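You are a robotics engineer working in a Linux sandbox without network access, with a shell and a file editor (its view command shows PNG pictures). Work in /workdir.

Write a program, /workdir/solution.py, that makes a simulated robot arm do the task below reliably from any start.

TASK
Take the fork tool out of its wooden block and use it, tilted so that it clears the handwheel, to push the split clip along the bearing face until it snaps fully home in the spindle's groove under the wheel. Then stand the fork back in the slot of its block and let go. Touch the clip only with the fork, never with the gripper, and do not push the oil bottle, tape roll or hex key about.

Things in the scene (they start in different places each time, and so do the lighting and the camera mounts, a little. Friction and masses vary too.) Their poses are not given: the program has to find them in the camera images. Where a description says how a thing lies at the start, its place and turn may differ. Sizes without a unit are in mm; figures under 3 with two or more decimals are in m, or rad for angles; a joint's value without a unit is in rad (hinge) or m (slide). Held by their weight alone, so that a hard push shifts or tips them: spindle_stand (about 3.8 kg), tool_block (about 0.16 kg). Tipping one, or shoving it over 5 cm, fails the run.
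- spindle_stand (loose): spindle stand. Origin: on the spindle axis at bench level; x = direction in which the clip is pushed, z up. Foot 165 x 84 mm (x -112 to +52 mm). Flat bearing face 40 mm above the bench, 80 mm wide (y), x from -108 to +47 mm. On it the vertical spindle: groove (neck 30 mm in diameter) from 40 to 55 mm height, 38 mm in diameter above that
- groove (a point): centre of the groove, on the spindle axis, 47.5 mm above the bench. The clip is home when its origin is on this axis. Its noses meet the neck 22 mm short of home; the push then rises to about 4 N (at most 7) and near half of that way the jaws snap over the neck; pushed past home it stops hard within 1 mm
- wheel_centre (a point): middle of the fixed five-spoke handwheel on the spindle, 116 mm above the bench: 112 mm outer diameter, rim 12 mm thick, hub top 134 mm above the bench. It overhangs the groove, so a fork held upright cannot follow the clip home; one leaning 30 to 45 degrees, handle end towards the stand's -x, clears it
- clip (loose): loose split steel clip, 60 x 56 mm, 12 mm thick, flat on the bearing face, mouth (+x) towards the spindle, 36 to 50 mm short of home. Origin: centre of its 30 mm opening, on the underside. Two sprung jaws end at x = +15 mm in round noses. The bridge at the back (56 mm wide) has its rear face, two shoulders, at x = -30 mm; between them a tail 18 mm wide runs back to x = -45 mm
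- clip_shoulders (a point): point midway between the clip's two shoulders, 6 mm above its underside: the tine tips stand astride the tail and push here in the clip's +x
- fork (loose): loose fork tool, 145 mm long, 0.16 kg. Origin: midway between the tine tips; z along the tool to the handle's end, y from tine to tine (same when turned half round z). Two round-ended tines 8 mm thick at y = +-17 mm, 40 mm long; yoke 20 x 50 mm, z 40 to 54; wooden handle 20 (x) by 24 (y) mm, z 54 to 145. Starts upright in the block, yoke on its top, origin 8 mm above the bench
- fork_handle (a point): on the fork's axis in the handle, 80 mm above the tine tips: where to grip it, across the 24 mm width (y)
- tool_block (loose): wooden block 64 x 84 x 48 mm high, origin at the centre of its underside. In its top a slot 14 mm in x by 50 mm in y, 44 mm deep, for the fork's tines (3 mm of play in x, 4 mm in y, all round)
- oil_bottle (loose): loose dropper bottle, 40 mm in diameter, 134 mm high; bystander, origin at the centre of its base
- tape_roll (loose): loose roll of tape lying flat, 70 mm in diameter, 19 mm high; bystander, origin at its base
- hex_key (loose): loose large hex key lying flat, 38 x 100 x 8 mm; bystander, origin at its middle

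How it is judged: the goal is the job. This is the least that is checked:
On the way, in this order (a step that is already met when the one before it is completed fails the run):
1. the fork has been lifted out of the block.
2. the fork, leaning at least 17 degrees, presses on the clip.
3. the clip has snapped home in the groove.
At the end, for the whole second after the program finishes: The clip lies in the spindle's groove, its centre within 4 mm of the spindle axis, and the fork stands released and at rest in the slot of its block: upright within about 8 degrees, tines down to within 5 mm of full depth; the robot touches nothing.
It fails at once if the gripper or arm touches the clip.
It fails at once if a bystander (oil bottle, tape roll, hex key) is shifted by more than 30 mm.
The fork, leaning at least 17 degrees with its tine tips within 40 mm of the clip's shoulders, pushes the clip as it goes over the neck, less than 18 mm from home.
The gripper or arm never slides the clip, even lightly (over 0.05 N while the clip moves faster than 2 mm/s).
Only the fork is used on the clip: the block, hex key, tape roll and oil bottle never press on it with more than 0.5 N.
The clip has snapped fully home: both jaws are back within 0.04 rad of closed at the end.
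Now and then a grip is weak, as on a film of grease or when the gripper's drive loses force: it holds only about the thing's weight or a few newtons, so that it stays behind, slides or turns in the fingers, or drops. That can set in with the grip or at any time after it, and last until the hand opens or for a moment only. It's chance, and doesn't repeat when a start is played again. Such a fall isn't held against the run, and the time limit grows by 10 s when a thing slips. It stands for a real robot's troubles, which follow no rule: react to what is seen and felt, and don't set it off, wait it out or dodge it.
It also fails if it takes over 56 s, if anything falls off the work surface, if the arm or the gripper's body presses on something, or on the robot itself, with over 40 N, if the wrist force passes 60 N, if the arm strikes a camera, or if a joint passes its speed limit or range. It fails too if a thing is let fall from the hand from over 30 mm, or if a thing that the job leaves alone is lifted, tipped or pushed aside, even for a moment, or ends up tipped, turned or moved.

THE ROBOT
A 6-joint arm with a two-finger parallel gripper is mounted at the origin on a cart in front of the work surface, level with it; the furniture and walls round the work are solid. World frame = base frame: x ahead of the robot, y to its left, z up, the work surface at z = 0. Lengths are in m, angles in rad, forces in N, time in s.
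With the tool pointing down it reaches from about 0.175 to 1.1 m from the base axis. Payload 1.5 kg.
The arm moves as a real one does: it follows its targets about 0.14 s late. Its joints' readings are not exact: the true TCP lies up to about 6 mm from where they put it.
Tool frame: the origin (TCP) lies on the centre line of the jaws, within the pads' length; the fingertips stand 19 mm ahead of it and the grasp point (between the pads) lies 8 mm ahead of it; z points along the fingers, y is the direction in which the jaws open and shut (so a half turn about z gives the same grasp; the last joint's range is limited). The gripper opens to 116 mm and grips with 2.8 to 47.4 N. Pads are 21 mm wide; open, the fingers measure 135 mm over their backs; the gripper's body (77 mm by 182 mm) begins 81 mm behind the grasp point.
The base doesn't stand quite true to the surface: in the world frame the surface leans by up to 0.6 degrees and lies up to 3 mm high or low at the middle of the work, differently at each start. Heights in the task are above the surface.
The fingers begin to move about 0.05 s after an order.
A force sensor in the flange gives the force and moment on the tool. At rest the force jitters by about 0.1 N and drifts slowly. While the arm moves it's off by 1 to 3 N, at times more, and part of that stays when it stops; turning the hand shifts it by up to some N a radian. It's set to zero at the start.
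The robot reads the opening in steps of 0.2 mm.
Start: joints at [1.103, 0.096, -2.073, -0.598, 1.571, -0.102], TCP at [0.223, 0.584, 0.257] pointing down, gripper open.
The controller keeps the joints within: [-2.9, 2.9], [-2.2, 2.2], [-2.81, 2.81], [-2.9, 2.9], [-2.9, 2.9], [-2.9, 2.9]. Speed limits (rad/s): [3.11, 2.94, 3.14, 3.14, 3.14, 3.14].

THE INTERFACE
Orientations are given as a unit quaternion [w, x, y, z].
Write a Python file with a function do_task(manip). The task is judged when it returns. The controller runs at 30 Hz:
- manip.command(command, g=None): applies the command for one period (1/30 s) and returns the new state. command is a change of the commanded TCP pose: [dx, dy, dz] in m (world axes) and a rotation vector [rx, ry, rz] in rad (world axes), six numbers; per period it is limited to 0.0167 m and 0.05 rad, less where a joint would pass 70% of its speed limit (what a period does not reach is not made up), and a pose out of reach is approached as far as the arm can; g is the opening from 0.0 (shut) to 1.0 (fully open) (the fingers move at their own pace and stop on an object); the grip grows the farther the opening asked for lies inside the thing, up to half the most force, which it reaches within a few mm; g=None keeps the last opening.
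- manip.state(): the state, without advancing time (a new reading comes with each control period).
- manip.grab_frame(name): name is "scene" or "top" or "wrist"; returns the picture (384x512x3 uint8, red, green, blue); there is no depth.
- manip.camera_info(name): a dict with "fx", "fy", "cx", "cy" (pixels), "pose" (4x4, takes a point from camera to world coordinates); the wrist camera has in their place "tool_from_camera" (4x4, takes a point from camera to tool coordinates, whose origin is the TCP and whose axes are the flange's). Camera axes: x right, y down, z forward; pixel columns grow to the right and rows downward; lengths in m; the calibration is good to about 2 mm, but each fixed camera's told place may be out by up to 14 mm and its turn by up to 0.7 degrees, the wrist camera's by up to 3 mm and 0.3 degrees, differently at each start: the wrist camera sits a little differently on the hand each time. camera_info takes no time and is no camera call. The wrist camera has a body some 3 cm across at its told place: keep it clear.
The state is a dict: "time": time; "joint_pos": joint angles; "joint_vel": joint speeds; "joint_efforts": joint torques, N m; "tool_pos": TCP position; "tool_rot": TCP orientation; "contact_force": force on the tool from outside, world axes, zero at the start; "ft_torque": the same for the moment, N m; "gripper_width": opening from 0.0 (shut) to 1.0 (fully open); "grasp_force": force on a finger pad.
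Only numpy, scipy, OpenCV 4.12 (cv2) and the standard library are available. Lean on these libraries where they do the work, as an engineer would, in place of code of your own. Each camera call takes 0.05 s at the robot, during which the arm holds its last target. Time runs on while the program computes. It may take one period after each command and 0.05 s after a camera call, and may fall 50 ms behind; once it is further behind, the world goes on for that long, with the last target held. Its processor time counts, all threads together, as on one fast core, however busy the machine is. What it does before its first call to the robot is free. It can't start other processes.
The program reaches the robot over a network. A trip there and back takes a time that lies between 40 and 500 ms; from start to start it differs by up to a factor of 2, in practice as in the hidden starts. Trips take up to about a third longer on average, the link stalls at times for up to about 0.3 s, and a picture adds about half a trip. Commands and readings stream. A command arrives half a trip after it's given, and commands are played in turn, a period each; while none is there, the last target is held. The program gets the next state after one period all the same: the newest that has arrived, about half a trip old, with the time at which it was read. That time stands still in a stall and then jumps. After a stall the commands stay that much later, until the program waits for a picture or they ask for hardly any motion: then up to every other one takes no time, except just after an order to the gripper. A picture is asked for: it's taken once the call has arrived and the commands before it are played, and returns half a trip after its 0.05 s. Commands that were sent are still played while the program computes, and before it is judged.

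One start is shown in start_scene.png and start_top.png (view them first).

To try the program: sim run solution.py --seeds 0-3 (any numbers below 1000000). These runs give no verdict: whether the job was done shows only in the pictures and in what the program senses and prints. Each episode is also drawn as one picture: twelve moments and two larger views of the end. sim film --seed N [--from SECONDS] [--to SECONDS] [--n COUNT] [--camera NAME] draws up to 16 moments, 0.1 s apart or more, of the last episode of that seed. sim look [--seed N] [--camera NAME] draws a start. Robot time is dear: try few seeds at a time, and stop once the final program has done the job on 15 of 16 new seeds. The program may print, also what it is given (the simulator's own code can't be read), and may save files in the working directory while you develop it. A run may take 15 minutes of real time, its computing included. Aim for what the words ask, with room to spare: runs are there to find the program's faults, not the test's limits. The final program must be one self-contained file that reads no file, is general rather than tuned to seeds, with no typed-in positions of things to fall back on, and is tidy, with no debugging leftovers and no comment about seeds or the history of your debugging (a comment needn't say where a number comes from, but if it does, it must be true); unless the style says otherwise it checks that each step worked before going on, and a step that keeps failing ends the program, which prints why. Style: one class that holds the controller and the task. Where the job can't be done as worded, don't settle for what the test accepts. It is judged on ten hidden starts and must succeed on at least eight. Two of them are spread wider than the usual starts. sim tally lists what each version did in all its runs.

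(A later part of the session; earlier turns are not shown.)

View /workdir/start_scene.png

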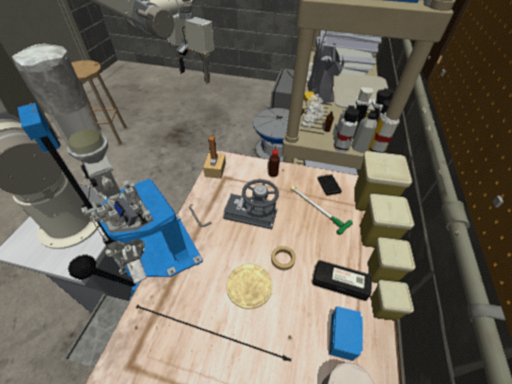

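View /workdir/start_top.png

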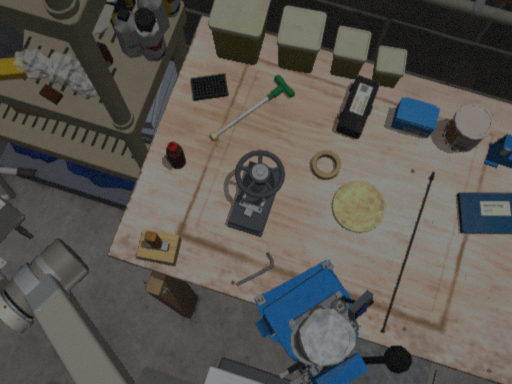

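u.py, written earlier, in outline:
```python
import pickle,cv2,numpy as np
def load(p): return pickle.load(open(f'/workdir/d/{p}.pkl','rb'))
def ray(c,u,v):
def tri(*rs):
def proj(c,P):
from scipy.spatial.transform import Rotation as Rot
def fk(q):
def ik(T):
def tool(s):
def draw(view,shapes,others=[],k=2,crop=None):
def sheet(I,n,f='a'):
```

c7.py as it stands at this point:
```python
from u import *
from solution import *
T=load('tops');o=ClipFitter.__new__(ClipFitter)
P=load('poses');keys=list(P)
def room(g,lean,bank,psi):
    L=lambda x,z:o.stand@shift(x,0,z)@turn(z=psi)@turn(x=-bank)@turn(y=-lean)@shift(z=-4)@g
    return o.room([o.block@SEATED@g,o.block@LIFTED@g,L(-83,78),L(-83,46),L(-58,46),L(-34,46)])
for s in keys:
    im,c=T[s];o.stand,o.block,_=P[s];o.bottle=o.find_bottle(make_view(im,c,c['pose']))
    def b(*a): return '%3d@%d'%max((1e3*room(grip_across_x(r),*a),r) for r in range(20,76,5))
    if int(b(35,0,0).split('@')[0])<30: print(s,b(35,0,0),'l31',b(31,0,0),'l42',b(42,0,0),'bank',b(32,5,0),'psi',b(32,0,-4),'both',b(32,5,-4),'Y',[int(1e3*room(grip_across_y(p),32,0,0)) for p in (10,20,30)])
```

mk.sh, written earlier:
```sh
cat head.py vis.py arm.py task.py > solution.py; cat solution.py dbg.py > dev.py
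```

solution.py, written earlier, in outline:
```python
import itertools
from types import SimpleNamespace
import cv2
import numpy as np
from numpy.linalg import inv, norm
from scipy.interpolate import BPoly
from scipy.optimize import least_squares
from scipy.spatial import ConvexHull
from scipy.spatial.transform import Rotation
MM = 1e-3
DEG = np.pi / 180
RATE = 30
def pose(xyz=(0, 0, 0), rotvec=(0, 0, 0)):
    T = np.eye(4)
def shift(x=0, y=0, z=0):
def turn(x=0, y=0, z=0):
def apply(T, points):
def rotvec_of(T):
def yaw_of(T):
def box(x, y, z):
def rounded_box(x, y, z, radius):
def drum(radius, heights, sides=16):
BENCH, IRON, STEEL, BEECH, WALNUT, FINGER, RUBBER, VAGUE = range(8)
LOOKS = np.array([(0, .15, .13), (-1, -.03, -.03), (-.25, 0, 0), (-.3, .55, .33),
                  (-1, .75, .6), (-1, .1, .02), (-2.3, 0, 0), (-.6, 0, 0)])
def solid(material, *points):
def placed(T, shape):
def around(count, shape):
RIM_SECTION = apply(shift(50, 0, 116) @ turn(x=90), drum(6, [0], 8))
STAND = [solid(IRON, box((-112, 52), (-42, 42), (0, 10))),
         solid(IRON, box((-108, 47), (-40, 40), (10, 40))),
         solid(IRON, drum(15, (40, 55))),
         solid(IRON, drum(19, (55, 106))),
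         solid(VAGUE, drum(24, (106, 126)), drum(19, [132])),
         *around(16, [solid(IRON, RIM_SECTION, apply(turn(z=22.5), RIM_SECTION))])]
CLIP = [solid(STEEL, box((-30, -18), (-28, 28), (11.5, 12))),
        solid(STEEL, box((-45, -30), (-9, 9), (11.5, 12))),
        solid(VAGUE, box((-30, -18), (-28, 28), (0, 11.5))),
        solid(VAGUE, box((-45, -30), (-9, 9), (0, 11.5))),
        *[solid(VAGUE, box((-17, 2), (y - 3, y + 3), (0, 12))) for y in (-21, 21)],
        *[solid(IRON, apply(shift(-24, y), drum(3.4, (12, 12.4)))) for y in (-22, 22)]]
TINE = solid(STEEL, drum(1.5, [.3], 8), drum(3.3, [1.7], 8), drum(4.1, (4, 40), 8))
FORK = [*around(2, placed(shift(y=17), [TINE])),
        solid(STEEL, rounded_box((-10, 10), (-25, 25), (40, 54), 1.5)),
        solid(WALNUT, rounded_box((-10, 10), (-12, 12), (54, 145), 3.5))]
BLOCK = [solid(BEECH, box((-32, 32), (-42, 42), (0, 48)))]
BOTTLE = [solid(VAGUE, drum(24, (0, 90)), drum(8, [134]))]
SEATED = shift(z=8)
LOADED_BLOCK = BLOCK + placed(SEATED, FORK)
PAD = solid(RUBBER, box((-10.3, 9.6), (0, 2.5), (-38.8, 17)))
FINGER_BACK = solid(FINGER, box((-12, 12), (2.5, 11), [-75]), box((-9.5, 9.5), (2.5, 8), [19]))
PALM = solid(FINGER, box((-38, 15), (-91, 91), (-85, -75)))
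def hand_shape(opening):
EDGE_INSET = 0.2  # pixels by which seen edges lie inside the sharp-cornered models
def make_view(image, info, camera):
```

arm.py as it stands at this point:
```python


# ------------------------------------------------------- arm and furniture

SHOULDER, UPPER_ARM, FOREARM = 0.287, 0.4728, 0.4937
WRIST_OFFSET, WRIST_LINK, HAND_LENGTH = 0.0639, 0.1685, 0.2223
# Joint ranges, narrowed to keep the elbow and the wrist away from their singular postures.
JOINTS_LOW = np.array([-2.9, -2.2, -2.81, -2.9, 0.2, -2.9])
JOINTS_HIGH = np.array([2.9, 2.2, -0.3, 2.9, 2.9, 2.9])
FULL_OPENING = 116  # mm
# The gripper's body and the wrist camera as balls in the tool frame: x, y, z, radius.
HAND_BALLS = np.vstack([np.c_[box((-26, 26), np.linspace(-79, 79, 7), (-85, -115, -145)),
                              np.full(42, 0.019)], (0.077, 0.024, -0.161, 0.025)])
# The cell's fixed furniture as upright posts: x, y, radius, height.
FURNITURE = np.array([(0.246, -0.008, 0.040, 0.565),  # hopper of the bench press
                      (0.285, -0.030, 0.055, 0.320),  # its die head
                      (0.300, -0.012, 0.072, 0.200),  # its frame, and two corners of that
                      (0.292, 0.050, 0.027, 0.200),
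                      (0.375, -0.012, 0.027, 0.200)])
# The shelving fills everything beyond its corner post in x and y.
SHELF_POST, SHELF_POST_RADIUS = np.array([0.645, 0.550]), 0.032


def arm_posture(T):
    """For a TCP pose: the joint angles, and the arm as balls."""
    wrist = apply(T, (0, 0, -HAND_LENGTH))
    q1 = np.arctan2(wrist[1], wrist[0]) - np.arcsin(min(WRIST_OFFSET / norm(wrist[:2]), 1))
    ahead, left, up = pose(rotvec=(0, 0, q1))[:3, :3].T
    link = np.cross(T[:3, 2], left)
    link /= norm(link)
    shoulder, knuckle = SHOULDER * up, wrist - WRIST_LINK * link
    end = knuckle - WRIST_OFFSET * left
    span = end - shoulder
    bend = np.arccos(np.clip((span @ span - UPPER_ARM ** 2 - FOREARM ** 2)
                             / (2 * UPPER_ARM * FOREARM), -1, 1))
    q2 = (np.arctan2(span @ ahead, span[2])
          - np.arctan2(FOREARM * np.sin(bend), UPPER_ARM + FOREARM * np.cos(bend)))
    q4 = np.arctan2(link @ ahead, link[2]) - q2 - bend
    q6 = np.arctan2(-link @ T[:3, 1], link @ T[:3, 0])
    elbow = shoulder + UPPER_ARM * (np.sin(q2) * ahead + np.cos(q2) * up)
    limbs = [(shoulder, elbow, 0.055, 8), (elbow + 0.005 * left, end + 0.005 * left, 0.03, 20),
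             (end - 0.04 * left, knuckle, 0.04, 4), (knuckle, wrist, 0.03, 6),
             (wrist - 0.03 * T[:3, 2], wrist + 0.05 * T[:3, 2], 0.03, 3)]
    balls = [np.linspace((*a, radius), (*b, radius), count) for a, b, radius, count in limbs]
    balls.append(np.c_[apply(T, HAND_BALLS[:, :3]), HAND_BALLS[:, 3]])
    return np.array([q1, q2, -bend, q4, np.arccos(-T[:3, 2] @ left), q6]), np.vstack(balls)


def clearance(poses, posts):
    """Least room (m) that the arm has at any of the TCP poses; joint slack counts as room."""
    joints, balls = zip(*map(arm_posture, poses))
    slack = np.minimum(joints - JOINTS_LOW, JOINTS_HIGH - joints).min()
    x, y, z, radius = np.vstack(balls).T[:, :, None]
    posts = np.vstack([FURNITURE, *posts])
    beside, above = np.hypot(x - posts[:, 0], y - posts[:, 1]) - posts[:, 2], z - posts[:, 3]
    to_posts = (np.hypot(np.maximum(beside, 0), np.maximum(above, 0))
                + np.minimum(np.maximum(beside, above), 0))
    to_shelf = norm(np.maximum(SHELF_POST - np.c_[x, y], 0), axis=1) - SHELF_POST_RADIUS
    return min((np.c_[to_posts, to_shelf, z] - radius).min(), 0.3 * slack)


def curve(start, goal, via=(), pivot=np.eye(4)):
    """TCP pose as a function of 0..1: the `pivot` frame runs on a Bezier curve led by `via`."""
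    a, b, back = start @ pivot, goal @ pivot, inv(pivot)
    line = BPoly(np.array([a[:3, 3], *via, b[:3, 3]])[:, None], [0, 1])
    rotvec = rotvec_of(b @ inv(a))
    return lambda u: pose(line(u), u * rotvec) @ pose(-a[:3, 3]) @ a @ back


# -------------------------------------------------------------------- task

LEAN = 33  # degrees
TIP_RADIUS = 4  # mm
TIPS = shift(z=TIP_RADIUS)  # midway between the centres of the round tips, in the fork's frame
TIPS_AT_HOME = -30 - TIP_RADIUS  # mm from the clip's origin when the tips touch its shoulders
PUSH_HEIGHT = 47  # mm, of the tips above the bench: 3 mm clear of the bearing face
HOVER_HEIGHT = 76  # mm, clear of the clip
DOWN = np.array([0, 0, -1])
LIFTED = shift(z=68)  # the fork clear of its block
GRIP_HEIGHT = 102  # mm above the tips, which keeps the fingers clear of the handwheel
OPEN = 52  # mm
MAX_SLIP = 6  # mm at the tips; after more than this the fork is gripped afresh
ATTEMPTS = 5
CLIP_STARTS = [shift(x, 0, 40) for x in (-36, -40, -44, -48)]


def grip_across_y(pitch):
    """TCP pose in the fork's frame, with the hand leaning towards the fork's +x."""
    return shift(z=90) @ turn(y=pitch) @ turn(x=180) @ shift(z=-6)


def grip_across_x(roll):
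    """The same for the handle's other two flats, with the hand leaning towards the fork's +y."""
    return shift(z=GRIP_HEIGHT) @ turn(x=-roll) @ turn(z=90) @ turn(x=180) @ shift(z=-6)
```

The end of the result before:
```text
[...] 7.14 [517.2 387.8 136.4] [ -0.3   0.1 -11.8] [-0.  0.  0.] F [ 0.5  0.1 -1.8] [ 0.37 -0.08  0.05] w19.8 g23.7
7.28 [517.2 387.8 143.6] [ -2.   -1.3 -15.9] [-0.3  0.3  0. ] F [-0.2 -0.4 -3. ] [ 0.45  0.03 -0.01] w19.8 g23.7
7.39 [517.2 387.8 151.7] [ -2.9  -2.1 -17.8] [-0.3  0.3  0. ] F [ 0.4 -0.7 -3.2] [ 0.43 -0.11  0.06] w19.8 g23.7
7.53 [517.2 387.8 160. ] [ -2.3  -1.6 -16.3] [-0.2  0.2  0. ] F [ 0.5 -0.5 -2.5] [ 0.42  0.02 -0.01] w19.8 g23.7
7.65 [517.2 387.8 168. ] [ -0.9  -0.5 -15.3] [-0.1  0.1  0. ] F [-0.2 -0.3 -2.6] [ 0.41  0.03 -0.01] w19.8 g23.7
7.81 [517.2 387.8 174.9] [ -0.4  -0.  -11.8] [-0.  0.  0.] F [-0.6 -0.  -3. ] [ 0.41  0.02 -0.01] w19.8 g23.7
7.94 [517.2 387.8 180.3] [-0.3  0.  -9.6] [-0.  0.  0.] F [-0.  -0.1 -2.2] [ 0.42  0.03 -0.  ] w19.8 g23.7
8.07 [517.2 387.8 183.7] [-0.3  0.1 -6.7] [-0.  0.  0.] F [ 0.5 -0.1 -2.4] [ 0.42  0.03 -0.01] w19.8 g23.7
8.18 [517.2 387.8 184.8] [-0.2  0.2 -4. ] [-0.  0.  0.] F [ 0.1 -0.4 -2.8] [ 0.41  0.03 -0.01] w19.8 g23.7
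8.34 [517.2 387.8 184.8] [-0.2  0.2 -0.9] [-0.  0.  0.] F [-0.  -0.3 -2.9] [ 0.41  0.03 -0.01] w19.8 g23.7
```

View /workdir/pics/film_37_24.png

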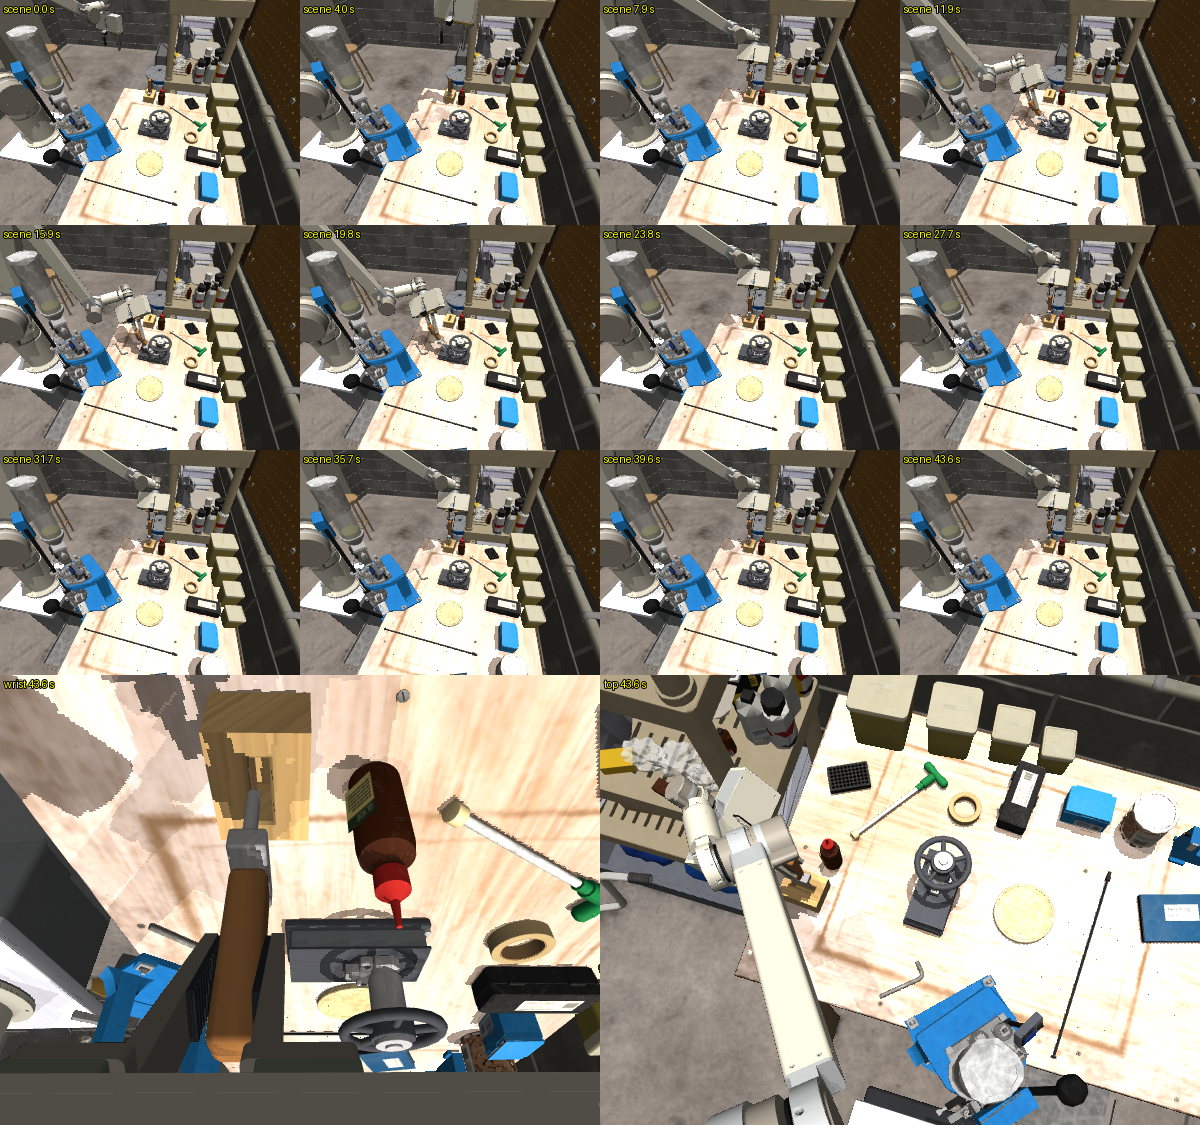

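```bash
cd /workdir; cat > c8.py <<'E'
from u import *
from solution import *
import glob
log,_=load('r_24');L=[l[1] for l in log if 30.15<l[1]['time']<33.3];F=np.array([s['contact_force'] for s in L]);M=np.array([s['ft_torque'] for s in L]);F-=F[0];M-=M[0]
r=least_squares(lambda r:(np.cross(r,F)-M).ravel(),np.zeros(3)).x;T=tool(L[20]);print('lever in tool',r@T[:3,:3])
# sensor place, from the push (contact at the tips)
for sd in (8,107,135,138):
    log,p=load('r_%d'%sd);L=[l[1] for l in log if p[5]['state']['time']+2<l[1]['time']<p[6]['state']['time']];F=np.array([s['contact_force'] for s in L]);M=np.array([s['ft_torque'] for s in L]);F-=F.mean(0);M-=M.mean(0);R=tool(L[20])[:3,:3]
    print(sd,least_squares(lambda z:(np.cross(R@((p[5]['pre']['hold']@TIPS)[:3,3]-[0,0,z[0]]),F)-M).ravel(),[0]).x)
for f in sorted(glob.glob('d/r_*.pkl')):
    log,_=load(f[2:-4]);P=np.array([apply(tool(l[1]),box((-23,23),(-90,-45,0,45,90),[-172])) for l in log]).reshape(-1,3)
    a=P[P[:,1]>.505];b=P[P[:,0]>.6]
    print(f,'max x with y>.505: %.3f'%(a[:,0].max() if len(a) else 0),'max y with x>.6: %.3f'%(b[:,1].max() if len(b) else 0))
V,log,C=load('s1_0');O=[]
for i in (1,4,5):
  for k,n in ((2,'top'),(3,'scene')):
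    I=cv2.resize(V[i][k][:,:,::-1],None,fx=4,fy=4,interpolation=cv2.INTER_CUBIC);B=box((-38,38),(-91,91),(-73,-172));p=np.int32((proj(C[n],apply(shift(6,0,-3)@tool(V[i][1]),B))+.5)*4)
    for a in range(8):
        for d in (1,2,4): cv2.line(I,p[a],p[a^d],(0,0,255))
    c=p.mean(0).astype(int);O.append(cv2.getRectSubPix(I,(600,600),(int(c[0]),int(c[1]))))
sheet(O[::2]+O[1::2],3)
E
python3 c8.py
```

View /workdir/pics/a.png

```text
lever in tool [0.0219 0.0885 0.0211]
8 [-0.1881]
107 [-0.1828]
135 [-0.1686]
138 [-0.1747]
d/r_0.pkl max x with y>.505: 0.435 max y with x>.6: 0.447
d/r_1.pkl max x with y>.505: 0.590 max y with x>.6: 0.000
d/r_10.pkl max x with y>.505: 0.368 max y with x>.6: 0.000
d/r_103.pkl max x with y>.505: 0.530 max y with x>.6: 0.000
d/r_106.pkl max x with y>.505: 0.428 max y with x>.6: 0.398
d/r_107.pkl max x with y>.505: 0.398 max y with x>.6: 0.443
d/r_111.pkl max x with y>.505: 0.385 max y with x>.6: 0.000
d/r_126.pkl max x with y>.505: 0.420 max y with x>.6: 0.446
d/r_135.pkl max x with y>.505: 0.379 max y with x>.6: 0.457
d/r_138.pkl max x with y>.505: 0.594 max y with x>.6: 0.371
d/r_20.pkl max x with y>.505: 0.392 max y with x>.6: 0.411
d/r_21.pkl max x with y>.505: 0.547 max y with x>.6: 0.000
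d/r_22.pkl max x with y>.505: 0.384 max y with x>.6: 0.000
d/r_23.pkl max x with y>.505: 0.401 max y with x>.6: 0.463
d/r_24.pkl max x with y>.505: 0.615 max y with x>.6: 0.507
d/r_3.pkl max x with y>.505: 0.397 max y with x>.6: 0.413
d/r_6.pkl max x with y>.505: 0.495 max y with x>.6: 0.000
d/r_8.pkl max x with y>.505: 0.491 max y with x>.6: 0.000
d/r_9.pkl max x with y>.505: 0.381 max y with x>.6: 0.000
```

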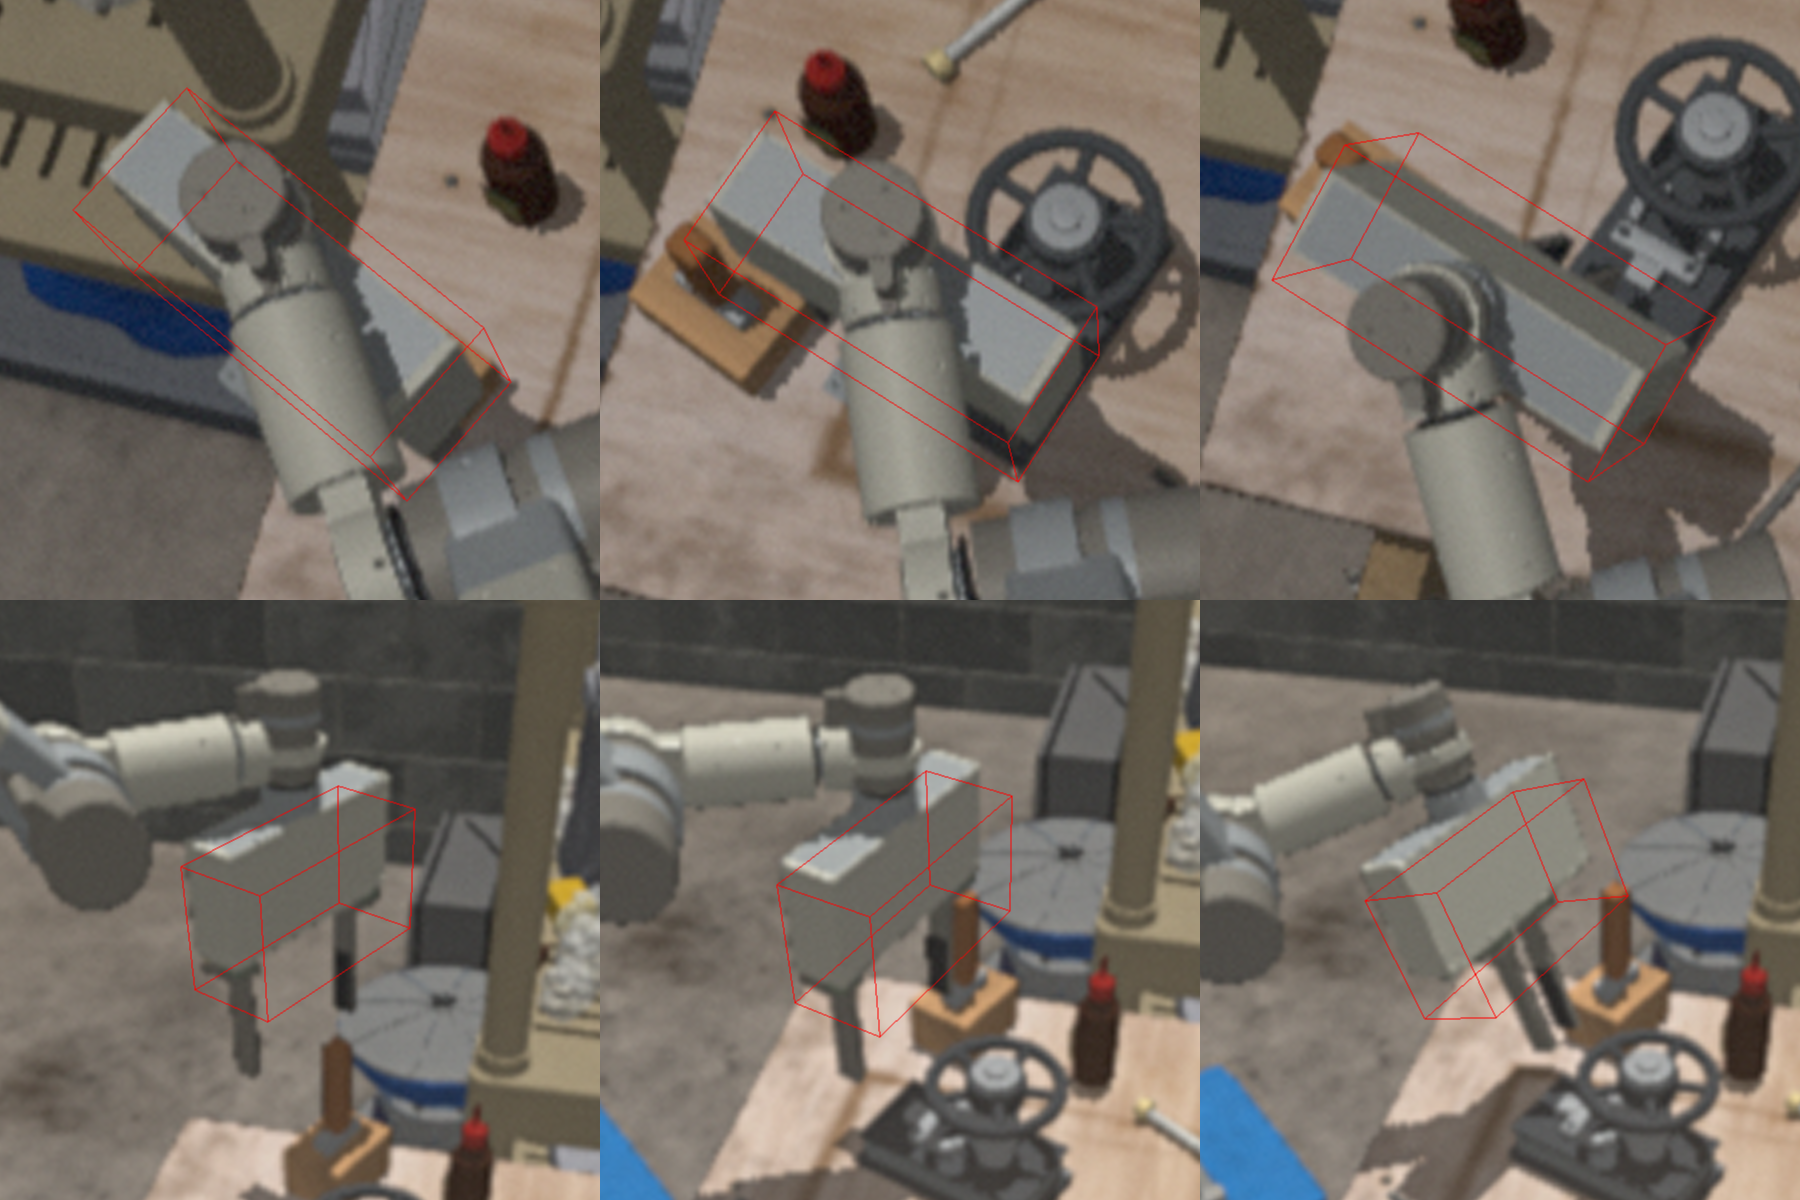

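```bash
cd /workdir; python3 - <<'E'
s=open('arm.py').read()
a=s.index("HAND_BALLS =");b=s.index("# The cell's fixed")
s=s[:a]+'''HAND_BALLS = np.vstack([np.c_[box((-32, 19), np.linspace(-87, 87, 11), np.linspace(-79, -170, 6)),
                              np.full(132, 0.007)],
                        (0, 0, -0.175, 0.039), (0.077, 0.024, -0.161, 0.025)])
'''+s[b:]
s=s.replace('''# The shelving fills everything beyond its corner post in x and y.
SHELF_POST, SHELF_POST_RADIUS = np.array([0.645, 0.550]), 0.032
''','''SHELF_CORNER = np.array([0.600, 0.500])  # the shelving fills everything beyond it in x and y
''').replace("SHELF_POST - np.c_[x, y], 0), axis=1) - SHELF_POST_RADIUS","SHELF_CORNER - np.c_[x, y], 0), axis=1)")
s=s.replace('''    beside, above = np.hypot(x - posts[:, 0], y - posts[:, 1]) - posts[:, 2], z - posts[:, 3]
    to_posts = (np.hypot(np.maximum(beside, 0), np.maximum(above, 0))
                + np.minimum(np.maximum(beside, above), 0))
    to_shelf = norm(np.maximum(SHELF_CORNER - np.c_[x, y], 0), axis=1)
''','''    to_posts = corner_distance(np.hypot(x - posts[:, 0], y - posts[:, 1]) - posts[:, 2],
                               z - posts[:, 3])
    to_shelf = corner_distance(SHELF_CORNER[0] - x, SHELF_CORNER[1] - y)
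''').replace("def clearance(",'''def corner_distance(a, b):
    """Signed distance to a square edge, from the signed distances to its two faces."""
    return np.hypot(np.maximum(a, 0), np.maximum(b, 0)) + np.minimum(np.maximum(a, b), 0)


def clearance(''')
open('arm.py','w').write(s)
E
sed -i 's/SHELF_POST/SHELF_CORNER/' task.py; sh mk.sh; cat > c7.py <<'E'
from u import *
from solution import *
import glob
T=load('tops');o=ClipFitter.__new__(ClipFitter)
P={s:(S,B,o.find_bottle(make_view(T[s][0],T[s][1],T[s][1]['pose']))) for s,(S,B,_) in load('poses').items()}
P={s:[shift(-5,0,4)@x for x in v] for s,v in P.items()}
for f in glob.glob('d/r_*.pkl'):
    log,p=load(f[2:-4]);q=p[-1]['pre'];P[int(f[4:-4])]=(q['stand'],q['block'],q['bottle'] if q['bottle'].ndim==2 else pose(q['bottle']))
    if int(f[4:-4]) in (126,135,20,106,107,0):
        e=[(clearance([l[0]],[]),norm(l[1]['tool_pos']-l[0][:3,3])) for l,m in zip(log[12:],log) if np.allclose(l[0],m[0])]
        r=[clearance([tool(l[1])],[]) for l in log];ef=np.array([l[1]['joint_efforts'][0] for l in log if p[5]['state']['time']-1<l[1]['time']<p[6]['state']['time']])
        print(f,'min room %.0f'%(min(r)*1e3),'max rest err %.1f'%(max(x[1] for x in e)*1e3),'j1 effort',ef.min().round(1),ef.max().round(1))
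pickle.dump(P,open('d/poses2.pkl','wb'))
def room(g,lean,bank,psi):
    L=lambda x,z:o.stand@shift(x,0,z)@turn(z=psi)@turn(x=-bank)@turn(y=-lean)@shift(z=-4)@g
    return o.room([o.block@SEATED@g,o.block@LIFTED@g,L(-83,78),L(-83,46),L(-58,46),L(-34,46)])
for s in P:
    o.stand,o.block,o.bottle=P[s]
    def b(*a): return '%3d@%d'%max((1e3*room(grip_across_x(r),*a),r) for r in np.arange(15,71,2.5))
    if int(b(33,0,0).split('@')[0])<25: print(s,b(33,0,0),'psi',b(33,0,-4),'bank',b(33,4,0),'both',b(31,4,-4))
E
python3 c7.py
```

```text
d/r_135.pkl min room -20 max rest err 1.9 j1 effort -12.1 14.1
d/r_0.pkl min room 16 max rest err 1.9 j1 effort -13.2 14.5
d/r_106.pkl min room 24 max rest err 2.5 j1 effort -12.2 13.6
d/r_20.pkl min room 11 max rest err 2.1 j1 effort -11.5 14.2
d/r_107.pkl min room -3 max rest err 2.4 j1 effort -12.3 14.0
d/r_126.pkl min room 11 max rest err 5.2 j1 effort -11.8 13.0
106  22@37 psi  29@35 bank  25@37 both  33@32
107   5@15 psi   5@15 bank   5@15 both   5@15
114  24@40 psi  33@37 bank  27@37 both  41@32
124   9@37 psi  12@30 bank  10@35 both  16@25
126   6@62 psi  15@57 bank  10@62 both  21@55
127   3@20 psi   8@17 bank   6@20 both  15@15
135  -1@30 psi   1@27 bank   1@27 both   7@25
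138   5@52 psi   9@47 bank   7@50 both  16@42
143  24@70 psi  24@70 bank  24@70 both  29@32
0  23@15 psi  23@15 bank  23@15 both  23@15
1  12@25 psi  17@22 bank  17@22 both  22@20
2  23@15 psi  23@15 bank  23@15 both  23@15
23   9@15 psi   9@15 bank   9@15 both   9@15
24  11@30 psi  17@27 bank  11@30 both  24@25
```

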